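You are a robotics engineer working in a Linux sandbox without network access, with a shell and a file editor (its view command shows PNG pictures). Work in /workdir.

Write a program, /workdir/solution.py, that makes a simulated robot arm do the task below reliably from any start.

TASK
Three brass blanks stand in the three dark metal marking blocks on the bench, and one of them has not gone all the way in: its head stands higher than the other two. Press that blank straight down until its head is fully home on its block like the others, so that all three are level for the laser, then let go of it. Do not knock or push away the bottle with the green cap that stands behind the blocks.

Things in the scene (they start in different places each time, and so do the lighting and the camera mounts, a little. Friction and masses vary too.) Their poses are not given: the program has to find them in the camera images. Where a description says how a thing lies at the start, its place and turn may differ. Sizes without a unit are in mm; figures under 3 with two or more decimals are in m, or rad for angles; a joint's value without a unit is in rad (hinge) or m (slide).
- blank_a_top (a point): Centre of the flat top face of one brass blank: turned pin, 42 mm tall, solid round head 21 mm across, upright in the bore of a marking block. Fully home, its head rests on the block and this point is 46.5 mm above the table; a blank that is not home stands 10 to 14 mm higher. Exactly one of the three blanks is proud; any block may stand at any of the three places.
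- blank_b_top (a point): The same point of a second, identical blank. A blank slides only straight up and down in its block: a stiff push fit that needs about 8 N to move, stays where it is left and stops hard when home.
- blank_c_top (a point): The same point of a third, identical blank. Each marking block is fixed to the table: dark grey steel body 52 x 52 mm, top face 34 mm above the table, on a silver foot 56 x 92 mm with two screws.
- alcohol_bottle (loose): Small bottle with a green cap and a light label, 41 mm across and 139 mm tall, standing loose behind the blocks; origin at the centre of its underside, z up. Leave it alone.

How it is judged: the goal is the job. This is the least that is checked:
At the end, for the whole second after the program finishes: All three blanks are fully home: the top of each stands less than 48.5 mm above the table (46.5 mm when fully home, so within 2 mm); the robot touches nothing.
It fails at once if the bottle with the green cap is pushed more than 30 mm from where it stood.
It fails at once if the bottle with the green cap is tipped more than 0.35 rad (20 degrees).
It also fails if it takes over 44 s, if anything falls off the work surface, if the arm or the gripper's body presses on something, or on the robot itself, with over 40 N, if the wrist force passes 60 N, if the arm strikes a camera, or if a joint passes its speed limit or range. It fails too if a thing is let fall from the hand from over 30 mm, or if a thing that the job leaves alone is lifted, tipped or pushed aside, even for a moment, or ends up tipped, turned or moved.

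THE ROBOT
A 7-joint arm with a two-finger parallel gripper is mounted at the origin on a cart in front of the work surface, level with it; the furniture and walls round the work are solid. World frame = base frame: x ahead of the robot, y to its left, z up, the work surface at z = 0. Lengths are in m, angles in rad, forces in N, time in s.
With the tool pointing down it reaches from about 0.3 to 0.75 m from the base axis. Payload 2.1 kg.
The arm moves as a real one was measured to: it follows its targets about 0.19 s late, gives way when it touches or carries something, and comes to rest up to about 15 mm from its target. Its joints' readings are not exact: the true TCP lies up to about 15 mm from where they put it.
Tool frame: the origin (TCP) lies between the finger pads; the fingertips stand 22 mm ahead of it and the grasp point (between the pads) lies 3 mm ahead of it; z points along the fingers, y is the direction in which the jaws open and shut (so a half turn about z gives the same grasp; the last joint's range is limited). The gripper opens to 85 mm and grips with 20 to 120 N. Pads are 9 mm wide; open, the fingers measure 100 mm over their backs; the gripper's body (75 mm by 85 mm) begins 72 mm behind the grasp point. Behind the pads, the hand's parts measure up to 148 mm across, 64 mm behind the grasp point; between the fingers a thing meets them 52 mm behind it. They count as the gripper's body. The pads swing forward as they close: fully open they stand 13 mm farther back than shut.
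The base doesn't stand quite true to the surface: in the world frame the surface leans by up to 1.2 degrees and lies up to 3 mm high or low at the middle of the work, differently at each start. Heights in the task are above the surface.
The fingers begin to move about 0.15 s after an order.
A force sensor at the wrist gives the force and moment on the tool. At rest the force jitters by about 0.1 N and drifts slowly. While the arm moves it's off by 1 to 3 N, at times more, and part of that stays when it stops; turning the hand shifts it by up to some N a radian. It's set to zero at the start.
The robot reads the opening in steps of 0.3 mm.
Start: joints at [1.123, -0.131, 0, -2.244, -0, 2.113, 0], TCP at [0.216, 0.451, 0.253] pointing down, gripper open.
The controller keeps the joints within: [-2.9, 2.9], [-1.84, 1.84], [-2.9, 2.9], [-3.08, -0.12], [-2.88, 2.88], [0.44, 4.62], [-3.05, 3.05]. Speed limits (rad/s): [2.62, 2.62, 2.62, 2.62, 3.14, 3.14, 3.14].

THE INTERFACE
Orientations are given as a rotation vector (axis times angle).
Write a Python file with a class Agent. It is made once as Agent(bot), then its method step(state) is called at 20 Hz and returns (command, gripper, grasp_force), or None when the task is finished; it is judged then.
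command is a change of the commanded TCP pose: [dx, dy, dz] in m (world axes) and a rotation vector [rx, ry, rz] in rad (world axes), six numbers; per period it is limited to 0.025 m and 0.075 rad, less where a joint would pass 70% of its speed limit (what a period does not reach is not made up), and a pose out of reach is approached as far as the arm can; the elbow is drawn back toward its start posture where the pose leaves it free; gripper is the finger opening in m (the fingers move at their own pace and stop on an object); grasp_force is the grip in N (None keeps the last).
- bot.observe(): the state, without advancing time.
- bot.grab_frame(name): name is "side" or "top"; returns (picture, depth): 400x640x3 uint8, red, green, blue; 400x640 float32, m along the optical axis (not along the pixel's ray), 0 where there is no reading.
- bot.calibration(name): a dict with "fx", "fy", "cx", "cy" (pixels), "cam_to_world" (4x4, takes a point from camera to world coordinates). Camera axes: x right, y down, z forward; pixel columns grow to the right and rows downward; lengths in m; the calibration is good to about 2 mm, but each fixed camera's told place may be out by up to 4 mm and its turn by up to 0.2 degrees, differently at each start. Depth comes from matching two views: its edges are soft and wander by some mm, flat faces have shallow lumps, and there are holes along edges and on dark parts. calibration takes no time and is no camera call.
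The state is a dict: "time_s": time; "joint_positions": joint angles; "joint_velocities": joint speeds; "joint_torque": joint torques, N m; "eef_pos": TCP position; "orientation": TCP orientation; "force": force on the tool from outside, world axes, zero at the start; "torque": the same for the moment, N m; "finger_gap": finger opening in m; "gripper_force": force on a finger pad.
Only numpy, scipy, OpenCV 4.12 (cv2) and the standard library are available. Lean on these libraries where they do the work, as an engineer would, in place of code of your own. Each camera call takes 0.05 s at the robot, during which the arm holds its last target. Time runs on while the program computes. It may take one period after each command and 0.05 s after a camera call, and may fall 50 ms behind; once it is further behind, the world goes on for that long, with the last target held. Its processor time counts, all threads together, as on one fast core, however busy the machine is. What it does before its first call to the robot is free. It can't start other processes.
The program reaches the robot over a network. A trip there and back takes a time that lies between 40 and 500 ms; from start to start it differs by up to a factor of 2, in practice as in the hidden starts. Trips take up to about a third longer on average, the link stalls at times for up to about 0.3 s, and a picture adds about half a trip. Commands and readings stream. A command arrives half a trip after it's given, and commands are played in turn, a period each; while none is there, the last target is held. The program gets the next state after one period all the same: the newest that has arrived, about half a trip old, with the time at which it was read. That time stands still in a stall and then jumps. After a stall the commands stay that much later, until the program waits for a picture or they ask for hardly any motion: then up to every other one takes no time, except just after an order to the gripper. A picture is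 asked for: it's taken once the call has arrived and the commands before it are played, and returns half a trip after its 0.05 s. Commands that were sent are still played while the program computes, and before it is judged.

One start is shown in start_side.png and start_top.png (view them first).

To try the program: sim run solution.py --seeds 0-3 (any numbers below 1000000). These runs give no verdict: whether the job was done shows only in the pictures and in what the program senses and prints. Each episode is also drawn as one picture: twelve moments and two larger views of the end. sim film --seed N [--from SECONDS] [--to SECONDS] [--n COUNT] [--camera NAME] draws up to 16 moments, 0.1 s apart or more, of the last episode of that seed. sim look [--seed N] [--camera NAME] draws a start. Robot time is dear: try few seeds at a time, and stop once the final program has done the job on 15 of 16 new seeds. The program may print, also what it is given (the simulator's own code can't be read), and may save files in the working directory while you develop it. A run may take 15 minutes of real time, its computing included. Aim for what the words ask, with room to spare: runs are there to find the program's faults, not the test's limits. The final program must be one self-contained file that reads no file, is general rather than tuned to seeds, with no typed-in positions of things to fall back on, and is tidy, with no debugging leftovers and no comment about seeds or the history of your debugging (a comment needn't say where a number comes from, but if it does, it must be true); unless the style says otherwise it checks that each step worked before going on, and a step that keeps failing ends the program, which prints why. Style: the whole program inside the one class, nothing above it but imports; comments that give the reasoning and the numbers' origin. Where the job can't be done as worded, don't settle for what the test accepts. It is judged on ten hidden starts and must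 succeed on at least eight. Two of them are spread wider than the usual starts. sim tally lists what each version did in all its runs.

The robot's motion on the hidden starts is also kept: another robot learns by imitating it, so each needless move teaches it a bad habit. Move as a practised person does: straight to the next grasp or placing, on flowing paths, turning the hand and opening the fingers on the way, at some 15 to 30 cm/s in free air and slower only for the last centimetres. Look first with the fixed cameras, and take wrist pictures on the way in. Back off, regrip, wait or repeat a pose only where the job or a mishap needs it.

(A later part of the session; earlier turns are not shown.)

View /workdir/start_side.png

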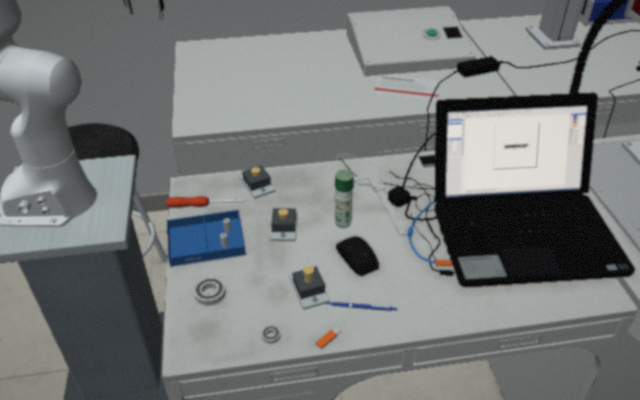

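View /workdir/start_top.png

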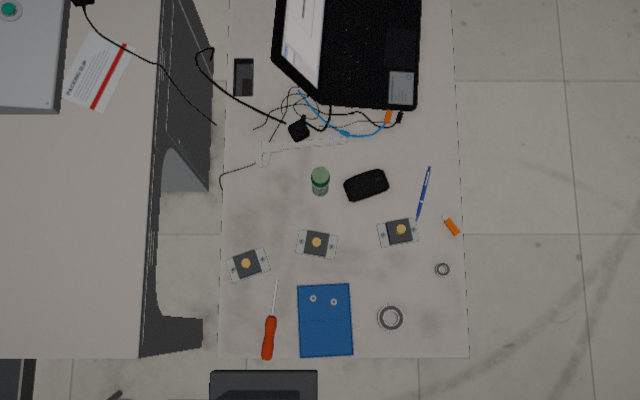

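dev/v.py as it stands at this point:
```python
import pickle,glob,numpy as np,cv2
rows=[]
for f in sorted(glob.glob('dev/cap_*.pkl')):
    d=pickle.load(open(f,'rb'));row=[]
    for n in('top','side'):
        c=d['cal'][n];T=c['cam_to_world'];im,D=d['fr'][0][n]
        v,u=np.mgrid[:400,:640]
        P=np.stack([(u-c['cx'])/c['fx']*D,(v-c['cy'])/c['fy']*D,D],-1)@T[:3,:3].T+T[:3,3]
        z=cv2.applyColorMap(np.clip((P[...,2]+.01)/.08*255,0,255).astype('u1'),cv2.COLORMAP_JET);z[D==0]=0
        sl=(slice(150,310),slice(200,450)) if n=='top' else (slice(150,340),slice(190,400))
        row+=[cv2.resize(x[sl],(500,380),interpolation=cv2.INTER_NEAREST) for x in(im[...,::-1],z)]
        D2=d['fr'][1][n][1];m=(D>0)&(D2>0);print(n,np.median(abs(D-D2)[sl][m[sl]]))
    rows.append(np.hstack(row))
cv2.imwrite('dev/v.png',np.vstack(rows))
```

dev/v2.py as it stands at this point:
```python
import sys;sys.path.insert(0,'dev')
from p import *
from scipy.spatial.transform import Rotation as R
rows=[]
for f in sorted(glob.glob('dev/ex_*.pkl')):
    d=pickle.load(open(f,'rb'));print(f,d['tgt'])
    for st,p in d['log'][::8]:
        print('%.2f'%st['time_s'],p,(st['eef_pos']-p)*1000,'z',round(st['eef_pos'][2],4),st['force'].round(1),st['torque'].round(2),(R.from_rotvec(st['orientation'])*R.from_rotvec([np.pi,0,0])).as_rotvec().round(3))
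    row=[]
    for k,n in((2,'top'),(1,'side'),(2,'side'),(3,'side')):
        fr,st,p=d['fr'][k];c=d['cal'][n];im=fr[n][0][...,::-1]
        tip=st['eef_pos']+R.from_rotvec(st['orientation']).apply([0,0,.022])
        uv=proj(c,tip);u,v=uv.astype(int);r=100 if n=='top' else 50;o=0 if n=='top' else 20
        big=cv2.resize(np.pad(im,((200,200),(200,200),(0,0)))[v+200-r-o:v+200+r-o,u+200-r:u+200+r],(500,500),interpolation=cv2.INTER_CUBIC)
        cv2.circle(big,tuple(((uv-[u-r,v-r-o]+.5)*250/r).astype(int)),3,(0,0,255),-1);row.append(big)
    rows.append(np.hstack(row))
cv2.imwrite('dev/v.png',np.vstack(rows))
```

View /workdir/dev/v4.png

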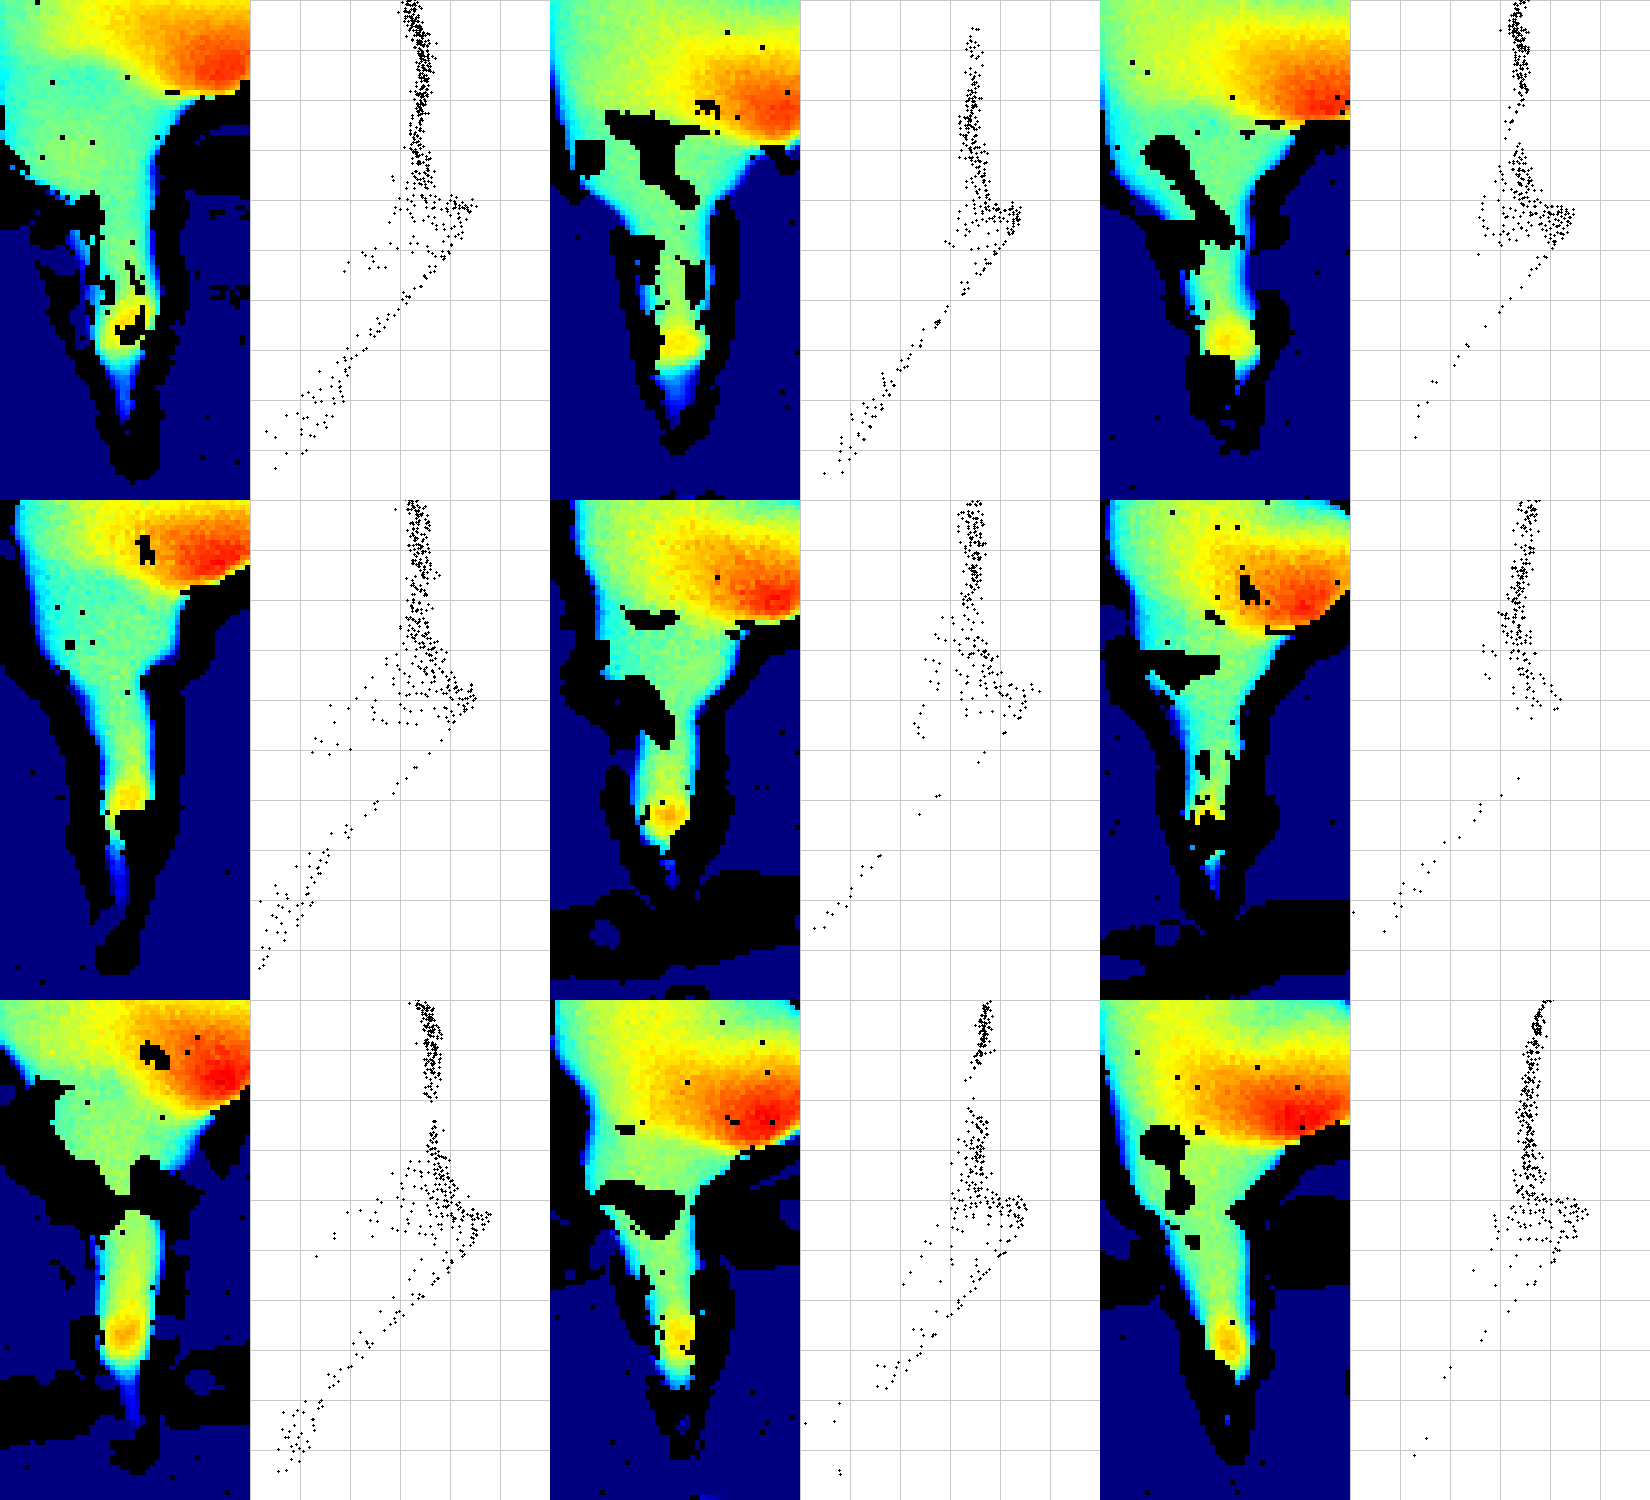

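```bash
cd /workdir; cat > solution.py <<'E'
import cv2
import numpy as np
from scipy.interpolate import BPoly
from scipy.optimize import least_squares
from scipy.spatial.transform import Rotation


class Agent:
    """Presses the proud brass blank home with the tips of the nearly shut fingers.

    1. Both fixed cameras find the three heads; triangulation tells which is proud.
    2. One sweep brings the fingertips just above it.
    3. The joint readings can be out by more than the head's radius, so the side
       camera measures where the fingers really are. It measured the head too, so
       its own calibration error cancels.
    4. The hand goes straight down until the wrist feels the hard stop, and lifts.
    5. A last picture confirms that the head is level with the other two.

    Lengths are in m, angles in rad, forces in N, times in s.
    """

    # From the task description.
    PERIOD = 0.05
    HEAD_RADIUS = 0.0105
    HOME_HEIGHT = 0.0465
    TIP_AHEAD = 0.022                  # fingertips ahead of the TCP
    HAND_HALF_SIZE = (0.0375, 0.074)   # across and along the jaws

    # Measured in the side camera's pictures. The black outline of the fingers,
    # seen along the jaws, as (lowest height above the tips, half width):
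    FINGER_OUTLINE = ((0.017, 0.007), (0.042, 0.014), (0.060, 0.018))
    BODY_FACE = 0.030                  # tool axis to the body's near face, in the blurred depth

    GAP = 0.003          # the pads stay just apart, and both tips fit on the head
    GRIP = 60.0          # holds the fingers firm under the press
    HOVER = 0.035        # tips above the head: clear of it despite 15 mm of arm error
    CLEARANCE = 0.025    # hand to anything tall: 15 mm of arm error and a margin
    TRAVEL_SPEED = 0.28
    # A blank slides at about 8 N, so twice that can only be the stop. Repeats
    # push harder in case it sticks, still far below the wrist's 60 N.
    PRESS_FORCES = (16.0, 22.0, 28.0)
    # Well under the 10 mm by which a blank is proud, and above the noise of the
    # pictures (a pixel is over 2 mm). The last 2 mm are vouched for by the hard stop.
    LEVEL_TOLERANCE = 0.004

    UP = np.array([0.0, 0.0, 1.0])

    class Failure(Exception):
        """A step did not work; the message says why."""

    def __init__(self, bot):
        self.bot = bot
        self.cameras = {name: bot.calibration(name) for name in ("top", "side")}
        self.job = self.run()

    def step(self, state):
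        self.state = state
        try:
            return next(self.job, None)
        except self.Failure as why:
            print(f"Stopped: {why}.")
            return None

    # ------------------------------------------------------------------ the job

    def run(self):
        # Commands are increments, so the commanded pose is kept count of here.
        self.target = np.array(self.state["eef_pos"], float)
        self.attitude = Rotation.from_rotvec(self.state["orientation"])

        self.with_fresh_pictures(self.survey)
        yield from self.sweep_to_hover()

        for force in self.PRESS_FORCES:
            yield from self.settle()
            offset = self.with_fresh_pictures(self.sight_fingers)
            # What the TCP will read with the tips on the middle of the head.
            touch = self.head + self.TIP_AHEAD * self.UP - offset
            felt_stop = yield from self.press(touch, force)
            yield from self.lift(touch[2] + self.HOVER)
            self.with_fresh_pictures(self.remeasure_head)
            if felt_stop and self.proud_by < self.LEVEL_TOLERANCE:
                print(f"Done: the blank is home ({self.proud_by * 1e3:+.1f} mm from the others).")
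                return
            why = (f"the head is {self.proud_by * 1e3:+.1f} mm from the others and its "
                   f"hard stop was {'felt' if felt_stop else 'not felt'}")
            print(f"Press not confirmed: {why}.")
        raise self.Failure(f"after {len(self.PRESS_FORCES)} presses {why}")

    def with_fresh_pictures(self, look):
        """Noise and depth holes differ between pictures, so a look gets three tries."""
        for _ in range(2):
            try:
                return look()
            except self.Failure as why:
                print(f"Looking again: {why}.")
        return look()

    # ------------------------------------------------------------------- motion

    def command(self, position, attitude=None):
        attitude = self.attitude if attitude is None else attitude
        change = np.r_[position - self.target, (attitude * self.attitude.inv()).as_rotvec()]
        self.target, self.attitude = np.array(position), attitude
        return change, self.GAP, self.GRIP

    @staticmethod
    def ease(share):
        share = np.clip(share, 0.0, 1.0)
        return share * share * (3 - 2 * share)

    def sweep_to_hover(self):
        """One curve that stays high, then bends to come straight down on the head."""
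        start = self.target
        hover = self.head + (self.HOVER + self.TIP_AHEAD) * self.UP
        above = np.r_[hover[:2], start[2]]
        corners = np.array([start, (start + above) / 2, above, (above + hover) / 2, hover])
        path = BPoly(corners[:, None, :], [0, 1])(np.linspace(0, 1, 200))
        arc = np.r_[0, np.cumsum(np.linalg.norm(np.diff(path, axis=0), axis=1))]

        # Speed up, cruise, slow down; each smooth ramp loses half its time.
        rise, fall = 0.5, 1.0
        duration = arc[-1] / self.TRAVEL_SPEED + (rise + fall) / 2
        times = np.arange(self.PERIOD / 2, duration, self.PERIOD)
        speed = self.ease(times / rise) * self.ease((duration - times) / fall)
        first = self.attitude
        turn = (Rotation.from_euler("xz", [np.pi, self.yaw]) * first.inv()).as_rotvec()
        for share in np.cumsum(speed) / speed.sum():
            position = np.array([np.interp(share * arc[-1], arc, axis) for axis in path.T])
            # The turn is over before the hand comes down beside the bottle.
            yield self.command(position, Rotation.from_rotvec(turn * self.ease(share / 0.85)) * first)

    def settle(self):
        """Let the lagging arm slow down enough for picture and reading to agree.

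        The picture itself waits for the commands under way, so the reading need
        only show that the arm is making its last approach.
        """
        for _ in range(round(2.0 / self.PERIOD)):
            if np.linalg.norm(self.state["eef_pos"] - self.target) < 0.02:
                return
            yield self.command(self.target)
        raise self.Failure("the arm did not arrive above the blank")

    def press(self, touch, force):
        """Go down through the reading `touch`; True if the blank's stop was felt."""
        home = touch[2] - self.proud_by
        # The sensor's error changes with the pose, so it is zeroed here.
        zero = self.state["force"][2]
        # Shifting the target by the error left also cancels the arm's rest offset.
        start, shift = self.target[:2], touch[:2] - self.state["eef_pos"][:2]
        # The arm gives way by 1 to 1.5 mm per newton, so the target has to go well
        # below home. The last stretch is slow: the force is known up to 1 s late.
        heights = [home - 0.018, home - 0.008, touch[2], touch[2] + 0.015]
        speeds = [0.010, 0.030, 0.035, 0.060]
        lowest = home - 0.025 - 0.0015 * force
        stopped = None
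        for tick in range(1, round(8.0 / self.PERIOD)):
            now, height = self.state["time_s"], self.state["eef_pos"][2]
            load = self.state["force"][2] - zero
            # Home: far more than the sliding force, and the hand no longer sinks.
            if load < 0.8 * force:
                stopped = None
            elif stopped is None or stopped[1] - height > 0.0005:
                stopped = now, height
            elif load > force and now - stopped[0] >= 0.15:
                # Tips that missed the head stop on the block, 12.5 mm lower.
                return height > home - 0.008
            if load > 40.0 or height < home - 0.016:
                break
            elapsed = tick * self.PERIOD
            speed = np.interp(self.target[2], heights, speeds) * self.ease(elapsed / 0.3)
            z = max(self.target[2] - speed * self.PERIOD * (load < force), lowest)
            yield self.command(np.r_[start + shift * self.ease(elapsed / 0.4), z])
        return False

    def lift(self, height):
        start, ticks = self.target, round(0.8 / self.PERIOD)
        for tick in range(1, ticks + 1):
            yield self.command(start + (height - start[2]) * self.ease(tick / ticks) * self.UP)

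    # --------------------------------------------------------------- perception

    def survey(self):
        """Find the proud head, how proud it is, and a turn of the hand that suits it."""
        top, top_depth = self.bot.grab_frame("top")
        self.backdrop, side_depth = self.bot.grab_frame("side")
        top_cloud = self.cloud("top", top_depth)
        rough = self.heads_from_above(top, top_cloud)
        table = self.fit_table(self.cloud("side", side_depth), rough)

        # Depth blurs so small a thing; crossing the two cameras' rays is far sharper.
        rays = [self.head_ray(self.backdrop, point) for point in rough]
        heads = np.array([self.cross(ray, point, point - self.eye("top"))
                          for ray, point in zip(rays, rough)])
        heights = heads[:, 2] - np.c_[heads[:, :2], np.ones(3)] @ table
        *others, proud = np.argsort(heights)
        self.proud_by = heights[proud] - heights[others].mean()
        if heights[proud] - heights[others].max() < self.LEVEL_TOLERANCE:
            raise self.Failure(f"no head stands out (heights {np.round(heights * 1e3, 1)} mm)")

        # The two heads that are home show how far the cameras disagree. Taking that
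        # out along the ray leaves the head where the side camera alone would put it.
        excess = heights[others].mean() - self.HOME_HEIGHT
        self.head = heads[proud] - rays[proud] * excess / rays[proud][2]
        self.yaw = self.choose_yaw(top_cloud)

    def heads_from_above(self, picture, cloud):
        """The three head-sized brass discs that stand at head height on dark blocks."""
        count, labels, stats, centres = cv2.connectedComponentsWithStats(self.brass(picture))
        value = picture.max(axis=2)
        found = []
        for label in 1 + np.flatnonzero(stats[1:count, cv2.CC_STAT_AREA] >= 30):
            blob = labels == label
            points = cloud[blob]
            points = points[np.isfinite(points[:, 2])]
            if len(points) == 0:
                continue
            distance = np.linalg.norm(np.median(points, axis=0) - self.eye("top"))
            point = self.eye("top") + distance * self.ray("top", centres[label])
            disc = np.pi * (self.HEAD_RADIUS * self.cameras["top"]["fx"] / distance) ** 2
            misfit = abs(np.log(stats[label, cv2.CC_STAT_AREA] / disc))
            rim = cv2.dilate(blob.astype(np.uint8), np.ones((9, 9), np.uint8)).astype(bool) & ~blob
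            on_dark = np.median(value[rim]) < 0.75 * np.median(value[blob])
            if misfit < 0.6 and on_dark and abs(point[2] - self.HOME_HEIGHT) < 0.03:
                found.append((misfit, point))
        if len(found) < 3:
            raise self.Failure(f"the top camera shows {len(found)} of the three heads")
        return np.array([point for _, point in sorted(found, key=lambda f: f[0])[:3]])

    @staticmethod
    def fit_table(cloud, heads):
        """The surface round the blocks as z = a x + b y + c; clutter counts as outliers."""
        points = cloud[::2, ::2].reshape(-1, 3)
        points = points[np.abs(points[:, 2]) < 0.025]
        reach = np.linalg.norm(points[:, None, :2] - heads[:, :2], axis=2).min(axis=1)
        points = points[(reach > 0.06) & (reach < 0.16)]
        if len(points) < 200:
            raise Agent.Failure("the side camera has too little depth on the table")
        terms = np.c_[points[:, :2], np.ones(len(points))]
        return least_squares(lambda plane: terms @ plane - points[:, 2],
                             [0.0, 0.0, np.median(points[:, 2])], jac=lambda _: terms,
                             loss="cauchy", f_scale=0.003).x

    def head_ray(self, picture, near):
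        """The side camera's ray to the middle of the top face of the head at `near`."""
        zoom, size = 8, 25
        guess = self.project("side", near)
        patch = cv2.getRectSubPix(picture, (size, size), tuple(guess))
        patch = cv2.resize(patch, None, fx=zoom, fy=zoom, interpolation=cv2.INTER_CUBIC)
        # Red less blue is near zero on all the greys, so half its peak is the brass edge.
        yellow = patch[..., 0].astype(np.float32) - patch[..., 2]
        brass = self.brass(patch) > 0
        if brass.sum() < 20 * zoom ** 2:
            raise self.Failure("the side camera does not show one of the heads")
        mask = (yellow > np.percentile(yellow[brass], 90) / 2).astype(np.uint8)
        _, labels = cv2.connectedComponents(mask)
        rows, columns = np.nonzero(labels == np.bincount(labels[brass & (mask > 0)]).argmax())
        # The shank merges with the face's near edge, so measure from its far edge.
        sight = near - self.eye("side")
        half_height = zoom * self.cameras["side"]["fy"] * self.HEAD_RADIUS * -sight[2] / (sight @ sight)
        face = rows < rows.min() + half_height
        # The centroid of half an ellipse lies 4 / (3 pi) of its half height from the centre.
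        centre = np.array([columns[face].mean(), rows[face].mean() + half_height * 4 / (3 * np.pi)])
        return self.ray("side", guess + (centre + 0.5) / zoom - size / 2)

    def remeasure_head(self):
        """The head can only have moved straight down; see by how much."""
        picture, _ = self.bot.grab_frame("side")
        ray = self.head_ray(picture, self.head - self.proud_by / 2 * self.UP)
        sunk = self.head[2] - self.cross(ray, self.head, self.UP)[2]
        self.head = self.head - sunk * self.UP
        self.proud_by -= sunk

    def choose_yaw(self, cloud):
        """Jaws along the side camera's sight, or the least turn that clears the bottle.

        That way the tips' long side lies along the direction least well measured.
        """
        sight = self.head - self.eye("side")
        yaws = np.arctan2(-sight[0], sight[1]) + np.radians(sorted(range(-50, 51, 5), key=abs))
        points = cloud.reshape(-1, 3)
        tall = points[points[:, 2] > self.head[2] + 0.03] - self.head
        tall = tall[np.linalg.norm(tall[:, :2], axis=1) < 0.2]
        room = []
        for yaw in yaws:
            local = Rotation.from_euler("z", -yaw).as_matrix()[:2] @ tall.T
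            outside = np.maximum(np.abs(local.T) - self.HAND_HALF_SIZE, 0)
            room.append(np.linalg.norm(outside, axis=1).min(initial=self.CLEARANCE))
        return yaws[np.argmax(room)]

    def sight_fingers(self):
        """Where the side camera sees the fingertips, less where the joints put them."""
        picture, depth = self.bot.grab_frame("side")
        self.state = self.bot.observe()
        axis = -Rotation.from_rotvec(self.state["orientation"]).apply(self.UP)
        tips = self.state["eef_pos"] - self.TIP_AHEAD * axis
        sight = tips - self.eye("side")
        across = np.cross(sight, axis)
        across /= np.linalg.norm(across)
        away = np.cross(axis, across)

        # Redraw the picture at 1 mm a pixel on the plane through the tool's axis
        # that faces the camera, and slide the fingers' outline over it.
        search, width, length = 25, 30, 80
        heights, sides = np.mgrid[-search:length + search + 1, -width - search:width + search + 1] * 1e-3
        pixels = self.project("side", tips + sides[..., None] * across + heights[..., None] * axis)
        black, black_before = (
            cv2.remap(image, pixels.astype(np.float32), None, cv2.INTER_LINEAR).max(axis=2) < 30
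            for image in (picture, self.backdrop))
        # What was black before the hand came says nothing either way.
        evidence = np.where(black, 1.0 - black_before, -1.0).astype(np.float32)
        outline = np.full((length + 1, 2 * width + 1), -1.0, np.float32)
        for lowest, half in self.FINGER_OUTLINE:
            outline[round(lowest * 1e3):, width - round(half * 1e3):width + round(half * 1e3) + 1] = 1.0
        match = cv2.matchTemplate(evidence, outline, cv2.TM_CCORR) / outline.size
        _, quality, _, place = cv2.minMaxLoc(match)
        side, rise = (np.array(place) - search) * 1e-3
        if quality < 0.5 or max(abs(side), abs(rise)) >= search * 1e-3:
            raise self.Failure("the side camera does not show the fingers")

        # The fingers are too thin for depth, but the black body above them shows an
        # upright face, 125 to 165 mm above the tips, which gives the distance.
        body = self.cloud("side", depth)[picture.max(axis=2) < 30] - tips
        body = body @ np.c_[across, away, axis] - [side, -self.BODY_FACE, 0.145]
        body = body[(np.abs(body) < [0.012, 0.025, 0.020]).all(axis=1)]
        if len(body) < 15:
            raise self.Failure("the side camera has no depth on the gripper's body")
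        farther = np.median(body[:, 1])
        return side * across + rise * axis + farther * sight / (sight @ away)

    # ---------------------------------------------------------- camera geometry

    @staticmethod
    def brass(picture):
        """Brass has hue 20 and saturation 110; the orange clutter is much more saturated."""
        return cv2.inRange(cv2.cvtColor(picture, cv2.COLOR_RGB2HSV), (13, 65, 50), (32, 190, 255))

    def eye(self, name):
        return np.asarray(self.cameras[name]["cam_to_world"])[:3, 3]

    def unproject(self, name, columns, rows):
        """World directions of pixels, scaled to unit length along the optical axis."""
        c = self.cameras[name]
        local = [(columns - c["cx"]) / c["fx"], (rows - c["cy"]) / c["fy"], np.ones_like(rows)]
        return np.stack(local, axis=-1) @ np.asarray(c["cam_to_world"])[:3, :3].T

    def ray(self, name, pixel):
        direction = self.unproject(name, *pixel)
        return direction / np.linalg.norm(direction)

    def cloud(self, name, depth):
        """The world point of every pixel, NaN where there is no reading."""
        rows, columns = np.indices(depth.shape)
        depth = np.where(depth > 0, depth, np.nan)
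        return self.eye(name) + depth[..., None] * self.unproject(name, columns, rows)

    def project(self, name, points):
        c = self.cameras[name]
        local = (points - self.eye(name)) @ np.asarray(c["cam_to_world"])[:3, :3]
        return local[..., :2] / local[..., 2:] * [c["fx"], c["fy"]] + [c["cx"], c["cy"]]

    def cross(self, ray, point, direction):
        """The point of a side camera ray nearest to the line through `point`."""
        along = np.linalg.lstsq(np.c_[ray, -direction], point - self.eye("side"), rcond=None)[0]
        return self.eye("side") + along[0] * ray
E
cat > dev/off.py <<'E'
import sys,pickle,glob,time,numpy as np,cv2
sys.path.insert(0,'.')
from solution import *
np.set_printoptions(precision=1,suppress=True,linewidth=160)
class B:
    def calibration(s,n): return s.cal[n]
    def grab_frame(s,n): return s.fr[n]
    def observe(s): return s.st
def tr(fn,*names):
    out={}
    def t(fr,ev,arg):
        if fr.f_code.co_name!=fn.__name__: return None
        if ev=='return': out.update({n:fr.f_locals.get(n) for n in names})
        return t
    sys.settrace(t)
    try: r=fn()
    finally: sys.settrace(None)
    return r,out
if __name__=='__main__':
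  for f in sorted(glob.glob('dev/cap_*.pkl')):
    d=pickle.load(open(f,'rb'));b=B();b.cal=d['cal']
    for fr in d['fr']:
        b.fr=fr;a=Agent(b);t=time.time();_,o=tr(a.survey,'heights');print(f,o['heights']*1e3,a.head*1e3,round(a.proud_by*1e3,1),np.degrees(a.yaw).round(),round(time.time()-t,2))
  for f in sorted(glob.glob('dev/ex_*.pkl')):
    d=pickle.load(open(f,'rb'));b=B();b.cal=d['cal'];b.fr=d['fr'][0][0];a=Agent(b);a.survey();print(f,a.head*1e3,a.proud_by*1e3)
    for k in (1,2,3,4):
        b.fr,b.st,_=d['fr'][k];r,o=tr(a.sight_fingers,'quality','side','rise','farther','body')
        tips=b.st['eef_pos']+Rotation.from_rotvec(b.st['orientation']).apply([0,0,.022])
        print(k,r*1e3,round(o['quality'],2),np.array([o['side'],o['rise'],o['farther']])*1e3,len(o['body']),'tips-home',(tips+r-a.head+a.proud_by*a.UP)*1e3)
    a.remeasure_head();print(a.proud_by*1e3)
E
python3 dev/off.py
```

```text
dev/cap_0_52803.pkl [49.8 50.3 60. ] [531.1 -64.9  58.8] 10.0 -5.0 0.07
dev/cap_0_52803.pkl [49.9 50.6 59.9] [531.2 -64.7  58.8] 9.7 -5.0 0.05
dev/cap_0_52803.pkl [49.7 51.  59.6] [531.2 -64.4  58.5] 9.2 -5.0 0.04
dev/cap_1_53009.pkl [50.2 48.2 59.2] [ 485.2 -225.2   48.3] 10.0 -6.0 0.04
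dev/cap_1_53009.pkl [49.7 58.7 46.5] [ 485.1 -226.4   49.7] 10.6 -6.0 0.04
dev/cap_1_53009.pkl [50.2 47.3 58.9] [ 485.2 -225.7   48.8] 10.2 -6.0 0.04
dev/cap_2_53077.pkl [52.3 51.8 64.4] [ 452.5 -339.4   52.9] 12.3 -3.0 0.04
dev/cap_2_53077.pkl [53.5 53.2 65. ] [ 452.6 -338.1   51.8] 11.7 -3.0 0.04
dev/cap_2_53077.pkl [52.4 51.8 64.4] [ 452.6 -339.4   53.1] 12.3 -3.0 0.04
dev/cap_3_53183.pkl [42.  54.4 42.4] [ 488.1 -212.    57.5] 12.2 -3.0 0.05
dev/cap_3_53183.pkl [42.4 54.8 42.9] [ 488.2 -211.4   57.1] 12.2 -3.0 0.04
dev/cap_3_53183.pkl [54.3 42.4 42.2] [ 488.2 -212.    57.4] 12.0 -3.0 0.04
dev/ex_179922402416.pkl [ 452.5 -339.4   52.9] 12.294102954310105
1 [-2.   1.   3.2] 0.62 [-2.   4.   0.9] 233 tips-home [  2.1  -3.  135.9]
2 [-2.9  1.9  2.4] 0.59 [-3.   4.   1.7] 153 tips-home [-0.5 -1.3 51.9]
3 [-2.9  1.5  2.7] 0.58 [-3.   4.   1.3] 204 tips-home [ 0.4 -1.6 13.3]
4 [-1.9  2.8  1.4] 0.6 [-2.   4.   2.7] 114 tips-home [ 5.3 -2.9 65.1]
1.1872032478602856
dev/ex_179922402426.pkl [531.1 -64.9  58.8] 9.967324343391205
1 [-4.7  3.4  9.2] 0.65 [-5.  11.   2.9] 170 tips-home [ -7.7  -1.  136.5]
2 [-2.7  1.8  8. ] 0.68 [-3.   9.   1.5] 97 tips-home [-2.7 -2.  50.5]
3 [-3.7  3.3  6.8] 0.63 [-4.   9.   2.9] 171 tips-home [-2.7  0.9  8.8]
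4 [-2.8  3.5  6.6] 0.67 [-3.   9.   3.3] 137 tips-home [ 3.1  2.5 62. ]
-1.020560957753186
dev/ex_179922402431.pkl [ 488.1 -212.    57.5] 12.155208470694943
1 [-0.1 -2.6  5. ] 0.64 [ 0.   3.  -2.6] 112 tips-home [-11.4   2.8 136.1]
2 [-0.  -0.8  2.7] 0.56 [ 0.   2.  -0.8] 91 tips-home [-8.   4.8 48.6]
Traceback (most recent call last):
  File "/workdir/dev/off.py", line 27, in <module>
    b.fr,b.st,_=d['fr'][k];r,o=tr(a.sight_fingers,'quality','side','rise','farther','body')
                               ~~^^^^^^^^^^^^^^^^^^^^^^^^^^^^^^^^^^^^^^^^^^^^^^^^^^^^^^^^^^
  File "/workdir/dev/off.py", line 16, in tr
    try: r=fn()
           ~~^^
  File "/workdir/solution.py", line 320, in sight_fingers
    raise self.Failure("the side camera does not show the fingers")
solution.Agent.Failure: the side camera does not show the fingers
```

```bash
cd /workdir; cat > dev/v5.py <<'E'
import sys;sys.path.insert(0,'dev')
from off import *
rows=[]
for f in sorted(glob.glob('dev/ex_*.pkl')):
    d=pickle.load(open(f,'rb'));b=B();b.cal=d['cal'];b.fr=d['fr'][0][0];a=Agent(b);a.survey();row=[]
    home=a.head-a.proud_by*a.UP
    for k in (2,3,4):
        fr,st,_=d['fr'][k];im=fr['side'][0]
        tips=st['eef_pos']+Rotation.from_rotvec(st['orientation']).apply([0,0,.022]) if k!=3 else home
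        s=tips-a.eye('side');ac=np.cross(s,a.UP);ac/=np.linalg.norm(ac)
        h,w=np.mgrid[100:-20:-.2,-40:40:.2]*1e-3
        o=cv2.remap(im,a.project('side',tips+w[...,None]*ac+h[...,None]*a.UP).astype('f4'),None,cv2.INTER_CUBIC)
        o=((o/255.)**.6*255).astype('u1')[...,::-1].copy()
        for y in range(0,600,50): o[y,:30]=(0,0,255);o[y,197:203]=(0,0,255)
        o[500,::4]=(0,255,0);row.append(o)
        if k==3: row.append(cv2.resize(o[350:560,130:270],(400,600),interpolation=cv2.INTER_CUBIC))
    rows.append(np.hstack(row))
cv2.imwrite('dev/v5.png',np.vstack(rows))
E
python3 dev/v5.py
```

View /workdir/dev/v5.png

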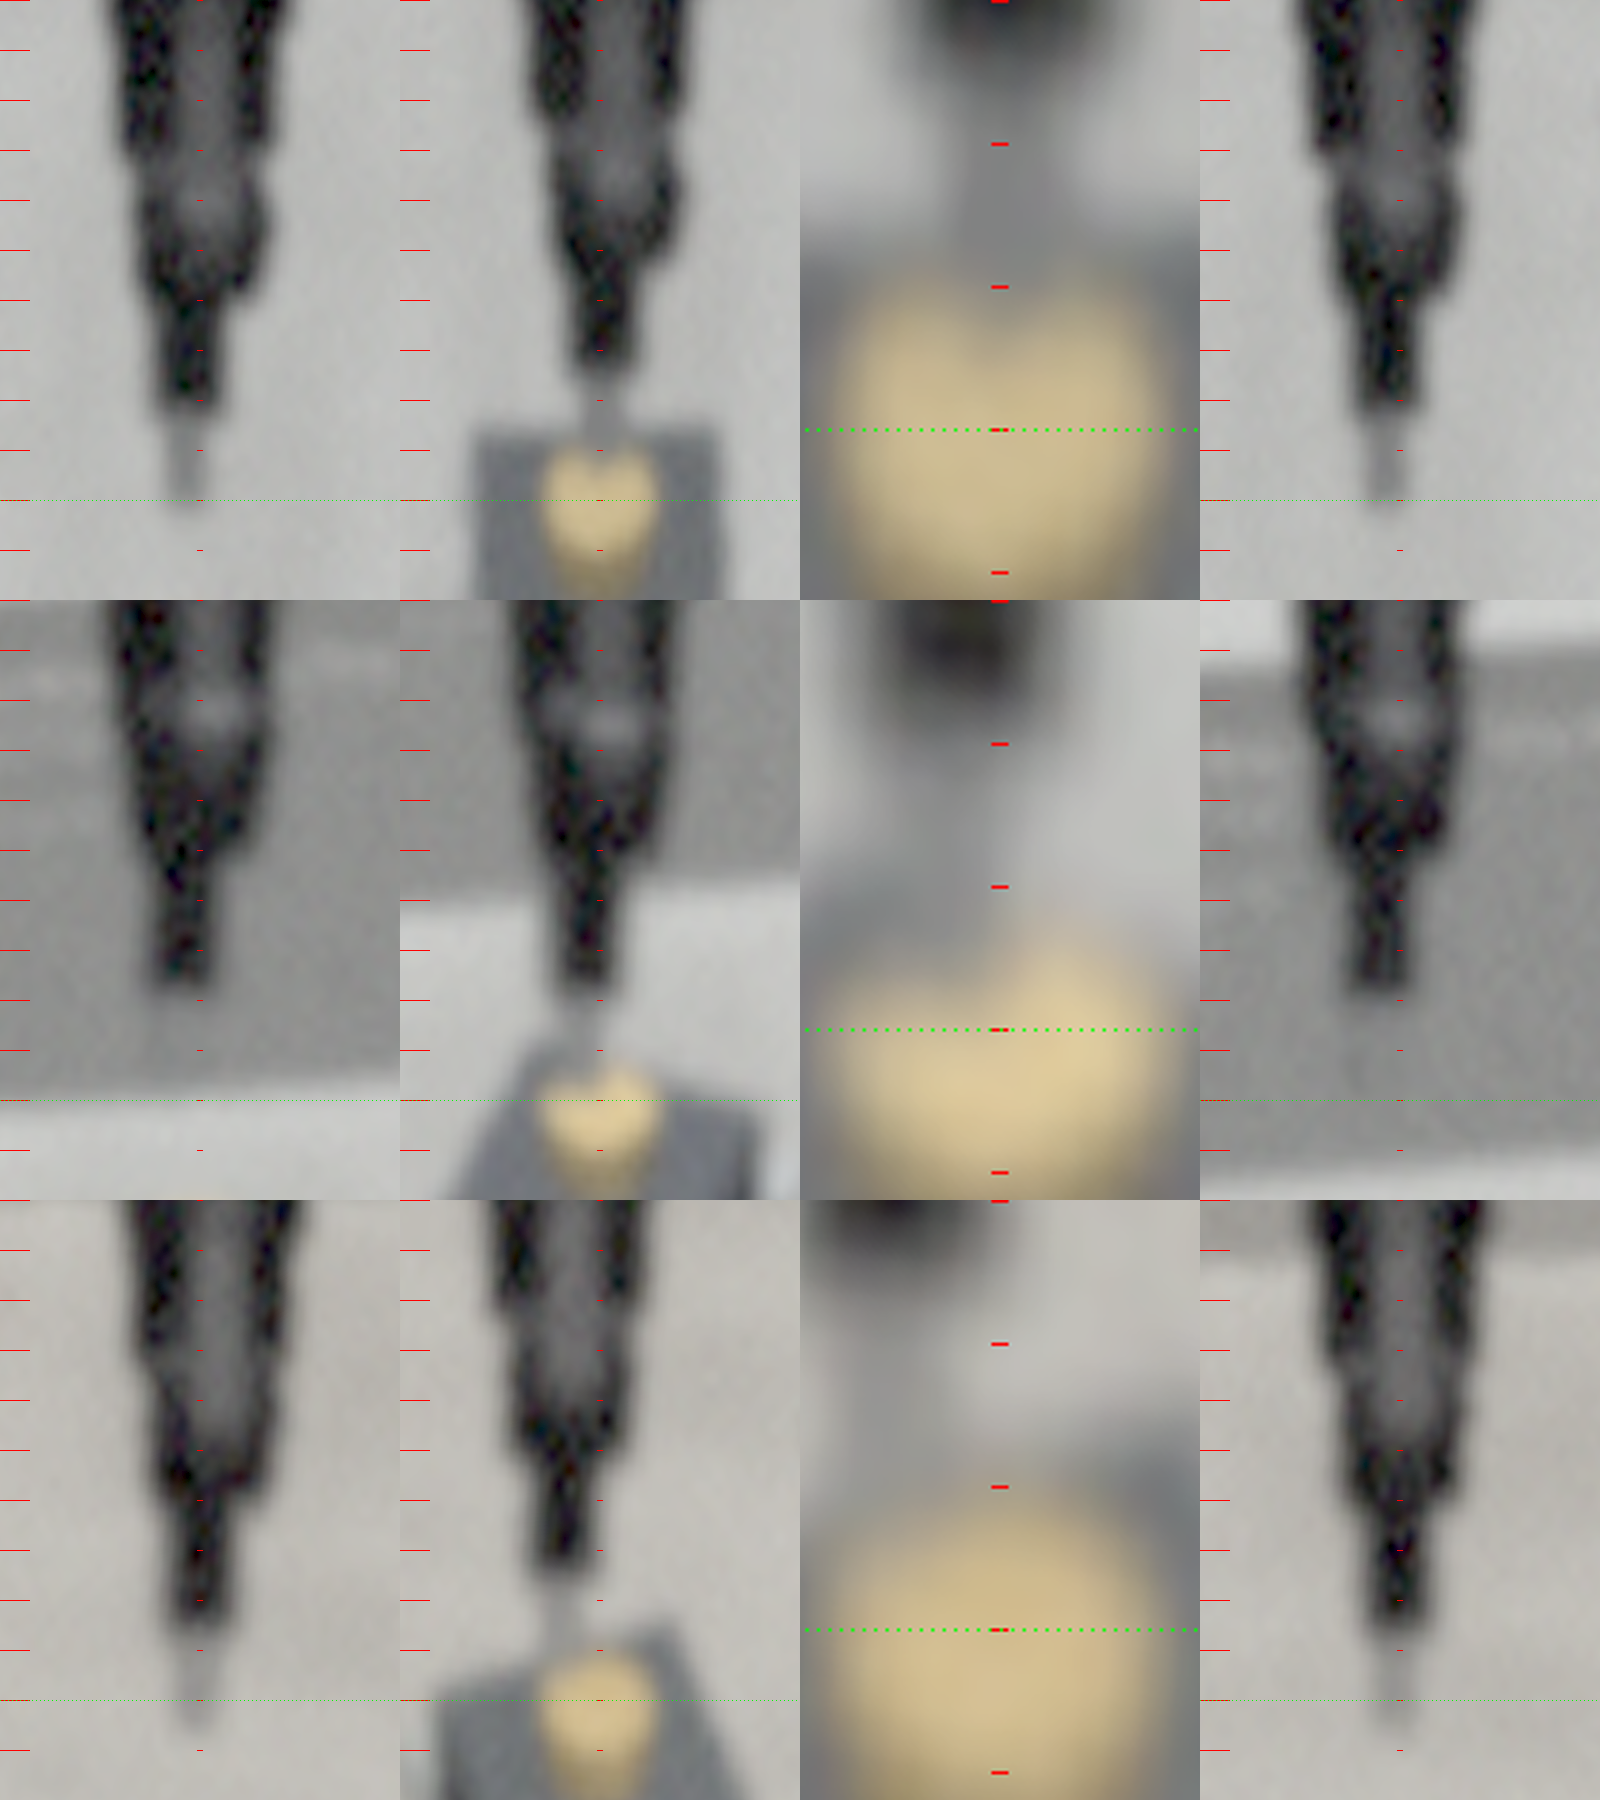

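```bash
cd /workdir; cat solution.py > dev/yaw.py; cat >> dev/yaw.py <<'E'

import pickle,time
Base=Agent
class Agent(Base):
    def run(s):
        s.target=np.array(s.state["eef_pos"],float);s.attitude=Rotation.from_rotvec(s.state["orientation"])
        out=[({n:s.bot.grab_frame(n) for n in('top','side')},s.state,0)]
        s.survey();y0=s.yaw;s.head=s.head+[0,0,.03]
        yield from s.sweep_to_hover()
        cur=0
        for y in (0,-45,-22,22,45,90):
            for i in range(1,21): yield s.command(s.target,Rotation.from_euler('xz',[np.pi,y0+np.radians(cur+(y-cur)*s.ease(i/20))]))
            cur=y
            for i in range(12): yield s.command(s.target)
            out.append(({'side':s.bot.grab_frame('side')},s.bot.observe(),y))
        pickle.dump(dict(fr=out,cal=s.cameras),open('/workdir/dev/yaw.pkl','wb'))
E
sim run dev/yaw.py --seeds 0
cat > dev/v6.py <<'E'
import sys;sys.path.insert(0,'dev')
from off import *
d=pickle.load(open('dev/yaw.pkl','rb'));b=B();b.cal=d['cal'];b.fr=d['fr'][0][0];a=Agent(b);a.survey();row=[]
for fr,st,y in d['fr'][1:]:
    im,D=fr['side'];ax=-Rotation.from_rotvec(st['orientation']).apply([0,0,1])
    tips=st['eef_pos']-.022*ax
    s=tips-a.eye('side');ac=np.cross(s,ax);ac/=np.linalg.norm(ac);aw=np.cross(ax,ac)
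    h,w=np.mgrid[180:-20:-.25,-40:40:.25]*1e-3
    o=cv2.remap(im,a.project('side',tips+w[...,None]*ac+h[...,None]*ax).astype('f4'),None,cv2.INTER_CUBIC)
    o=((o/255.)**.6*255).astype('u1')[...,::-1].copy()
    for yy in range(0,800,40): o[yy,:20]=(0,0,255);o[yy,157:163]=(0,0,255)
    o[720,::4]=(0,255,0);row.append(o)
    P=(a.cloud('side',D)-tips).reshape(-1,3)@np.c_[ac,aw,ax];dk=im.max(2).ravel()<30
    print(y,st['finger_gap'],[(round(float(np.median(P[m,1]))*1e3,1),int(m.sum()),int(dk[m].sum())) for h in(.11,.13,.15,.17,.19) for m in[(abs(P-[0,-.04,h])<[.012,.03,.01]).all(1)]])
cv2.imwrite('dev/v6.png',np.hstack(row))
E
python3 dev/v6.py
```

View /workdir/dev/v6.png

```text
seed 0: ran (20.26 s)
  peaks (forces smoothed over 0.04 s; joint_speed as a share of its limit): {'wrist_N': 1.33, 'joint_speed': 0.35}
seed 0 drawn, picture: /workdir/pics/film_8_0.png
1 run
0 0.002916 [(-26.2, 84, 28), (-24.7, 108, 100), (-28.4, 94, 94), (-29.6, 118, 118), (-38.5, 86, 25)]
-45 0.002916 [(-12.1, 59, 59), (-19.2, 45, 45), (-31.2, 40, 40), (-49.2, 25, 15), (-66.2, 16, 0)]
-22 0.002916 [(-15.5, 50, 50), (-23.2, 78, 78), (-29.3, 66, 66), (-43.7, 33, 19), (-62.2, 28, 3)]
22 0.002916 [(-24.9, 30, 16), (-22.6, 65, 61), (-27.4, 53, 53), (-27.5, 75, 75), (-31.4, 93, 28)]
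45 0.002916 [(-14.9, 53, 53), (-22.6, 63, 63), (-27.8, 99, 99), (-28.3, 124, 124), (-34.0, 97, 34)]
90 0.002916 [(-11.3, 25, 25), (-20.7, 59, 59), (-27.5, 91, 91), (-27.6, 131, 131), (-31.3, 98, 27)]
```

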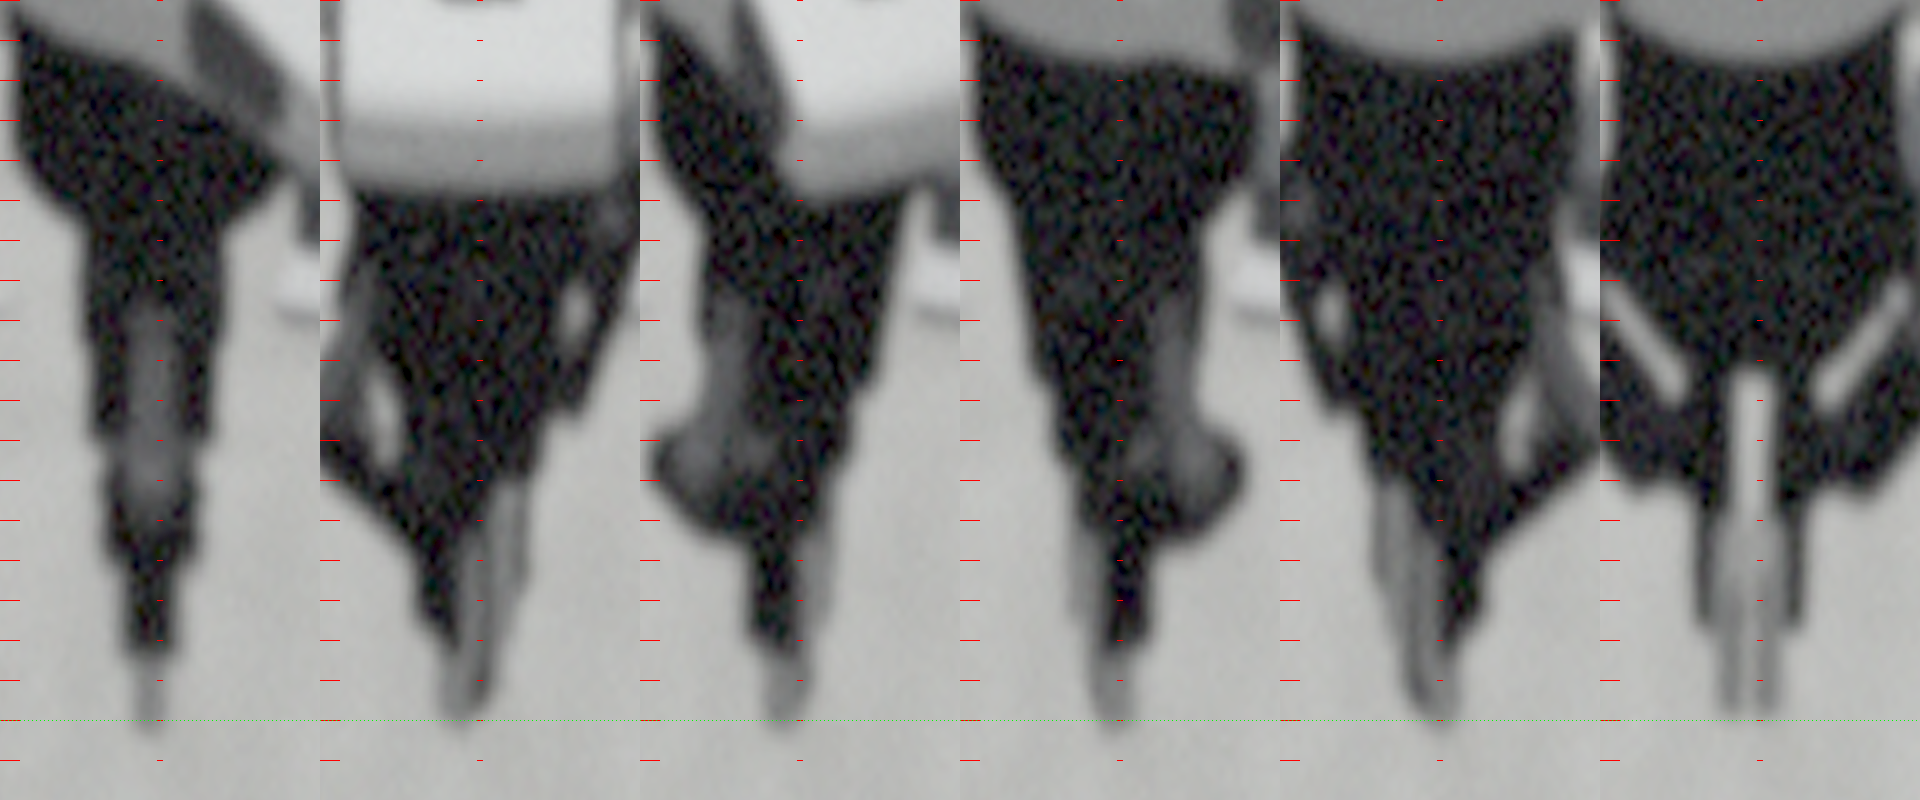

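```bash
cd /workdir; python3 - <<'E'
s=open('solution.py').read()
a=s.index("    HAND_HALF_SIZE =");b=s.index("    GAP =")
s=s[:a]+'''    BODY_RADIUS = 0.0375

    # Measured in the side camera's pictures: the narrow black back of a finger ends
    # 12 mm from the tool's axis and 22 mm above the tips, and is 14 mm wide.
    BACK_OUT, BACK_UP, BACK_HALF_WIDTH = 0.012, 0.022, 0.007
    # The finger linkage, which comes down beside the bottle: half its width as
    # seen in the pictures, and half the hand's greatest span along the jaws.
    HAND_HALF_SIZE = (0.020, 0.074)

'''+s[b:]
s=s.replace("range(-50, 51, 5)","range(-45, 46, 5)")
a=s.index("        axis = -Rotation.from_rotvec(self.state");b=s.index("    # ---------------------------------------------------------- camera geometry")
s=s[:a]+'''        # In this attitude the tool's y points at the camera and its z down.
        _, toward, down = Rotation.from_rotvec(self.state["orientation"]).as_matrix().T
        axis = -down
        tips = self.state["eef_pos"] + self.TIP_AHEAD * down
        back = tips + self.BACK_OUT * toward + self.BACK_UP * axis
        sight = back - self.eye("side")
        across = np.cross(sight, axis)
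        across /= np.linalg.norm(across)
        away = np.cross(axis, across)

        # The grey pads vanish against grey furniture, so look for the black back of
        # the near finger. Redraw the picture around it upright, at 1 mm a pixel.
        search, size = 30, 15
        heights, sides = np.mgrid[(slice(-size - search, size + search + 1),) * 2] * 1e-3
        pixels = self.project("side", back + sides[..., None] * across + heights[..., None] * axis)
        now, before = (
            cv2.remap(image, pixels.astype(np.float32), None, cv2.INTER_LINEAR).mean(axis=2)
            for image in (picture, self.backdrop))
        # +1 where the hand has blackened the picture, -1 where it has not, and 0
        # where it was black already.
        evidence = np.clip((0.45 - now / (before + 1)) / 0.2, -1, 1) * (np.maximum(now, before) > 30)
        half = round(self.BACK_HALF_WIDTH * 1e3)
        outline = np.full((2 * size + 1,) * 2, -1.0, np.float32)
        outline[size:, size - half:size + half + 1] = 3.0  # a quarter of the area, half the weight
        match = cv2.matchTemplate(evidence.astype(np.float32), outline, cv2.TM_CCORR)
        _, quality, _, place = cv2.minMaxLoc(match / np.abs(outline).sum())
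        side, rise = (np.array(place) - search) * 1e-3
        if quality < 0.35 or max(abs(side), abs(rise)) >= search * 1e-3:
            raise self.Failure("the side camera does not show the fingers")

        # The fingers are too thin for depth, but the round black body has an upright
        # wall about 150 mm above the tips, which gives the distance.
        body = self.cloud("side", depth)[picture.max(axis=2) < 35] - tips
        body = body @ np.c_[across, away, axis] - [side, -self.BODY_RADIUS, 0.150]
        body = body[(np.abs(body) < [0.012, 0.030, 0.015]).all(axis=1)]
        if len(body) < 15:
            raise self.Failure("the side camera has no depth on the gripper's body")
        return side * across + rise * axis + np.median(body[:, 1]) * sight / (sight @ away)

'''+s[b:]
open('solution.py','w').write(s)
s=open('dev/off.py').read()
s=s.replace("o['farther']","np.median(o['body'][:,1])")
s+='''
  d=pickle.load(open('dev/yaw.pkl','rb'));b=B();b.cal=d['cal'];b.fr=d['fr'][0][0];a=Agent(b);a.survey()
  for b.fr,b.st,y in d['fr'][1:-1]:
    r,o=tr(a.sight_fingers,'quality','side','rise','body');print(y,r*1e3,o['quality'],o['side'],o['rise'],len(o['body']))
'''
open('dev/off.py','w').write(s)
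E
python3 dev/off.py | tail -n +13
```

```text
dev/ex_179922402416.pkl [ 452.5 -339.4   52.9] 12.294102954310105
1 [-1.6  8.2  0.1] 0.81 [-2.   7.   8.2] 203 tips-home [  2.5   4.2 132.9]
2 [-2.4  9.2  0.5] 0.81 [-3.  9.  9.] 109 tips-home [-0.   5.9 50. ]
3 [-3.5  8.9  1.3] 0.81 [-4.  10.   8.7] 164 tips-home [-0.2  5.9 11.9]
4 [-2.5 10.1 -0.3] 0.81 [-3.  9. 10.] 98 tips-home [ 4.7  4.5 63.4]
1.1872032478602856
dev/ex_179922402426.pkl [531.1 -64.9  58.8] 9.967324343391205
1 [-4.  10.7  1.5] 0.83 [-5.   8.  10.3] 135 tips-home [ -7.    6.3 128.8]
2 [-3.9  9.6  4.7] 0.75 [-5.  11.   9.1] 79 tips-home [-3.9  5.7 47.2]
3 [-3.9 10.9  2.2] 0.78 [-5.  10.  10.5] 135 tips-home [-2.9  8.6  4.2]
4 [-4.1 10.2  3. ] 0.71 [-5.  10.   9.8] 89 tips-home [ 1.8  9.3 58.4]
-1.020560957753186
dev/ex_179922402431.pkl [ 488.1 -212.    57.5] 12.155208470694943
1 [0.2 5.  1.2] 0.73 [0. 5. 5.] 98 tips-home [-11.1  10.4 132.2]
2 [-0.6  6.9 -0.8] 0.79 [-1.   5.   6.8] 56 tips-home [-8.7 12.5 45.1]
3 [-0.7  6.4 -0.8] 0.76 [-1.   5.   6.4] 108 tips-home [-7.4 12.7  5.1]
4 [-0.7  6.3 -1.3] 0.77 [-1.   4.   6.2] 109 tips-home [-2.5 12.9 57.4]
-0.46781795423986305
0 [-2.5  9.5 -1.5] 0.7926519513130188 -0.003 0.007 147
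-45 [0.4 7.8 2.8] 0.6130672693252563 0.0 0.01 57
-22 [-0.5  8.9 -1.1] 0.7940663695335388 -0.001 0.007 101
22 [-3.3 11.5 -3.2] 0.7976033687591553 -0.004 0.007 72
45 [-4.2 10.8  0.5] 0.6287833452224731 -0.005 0.01 131
```

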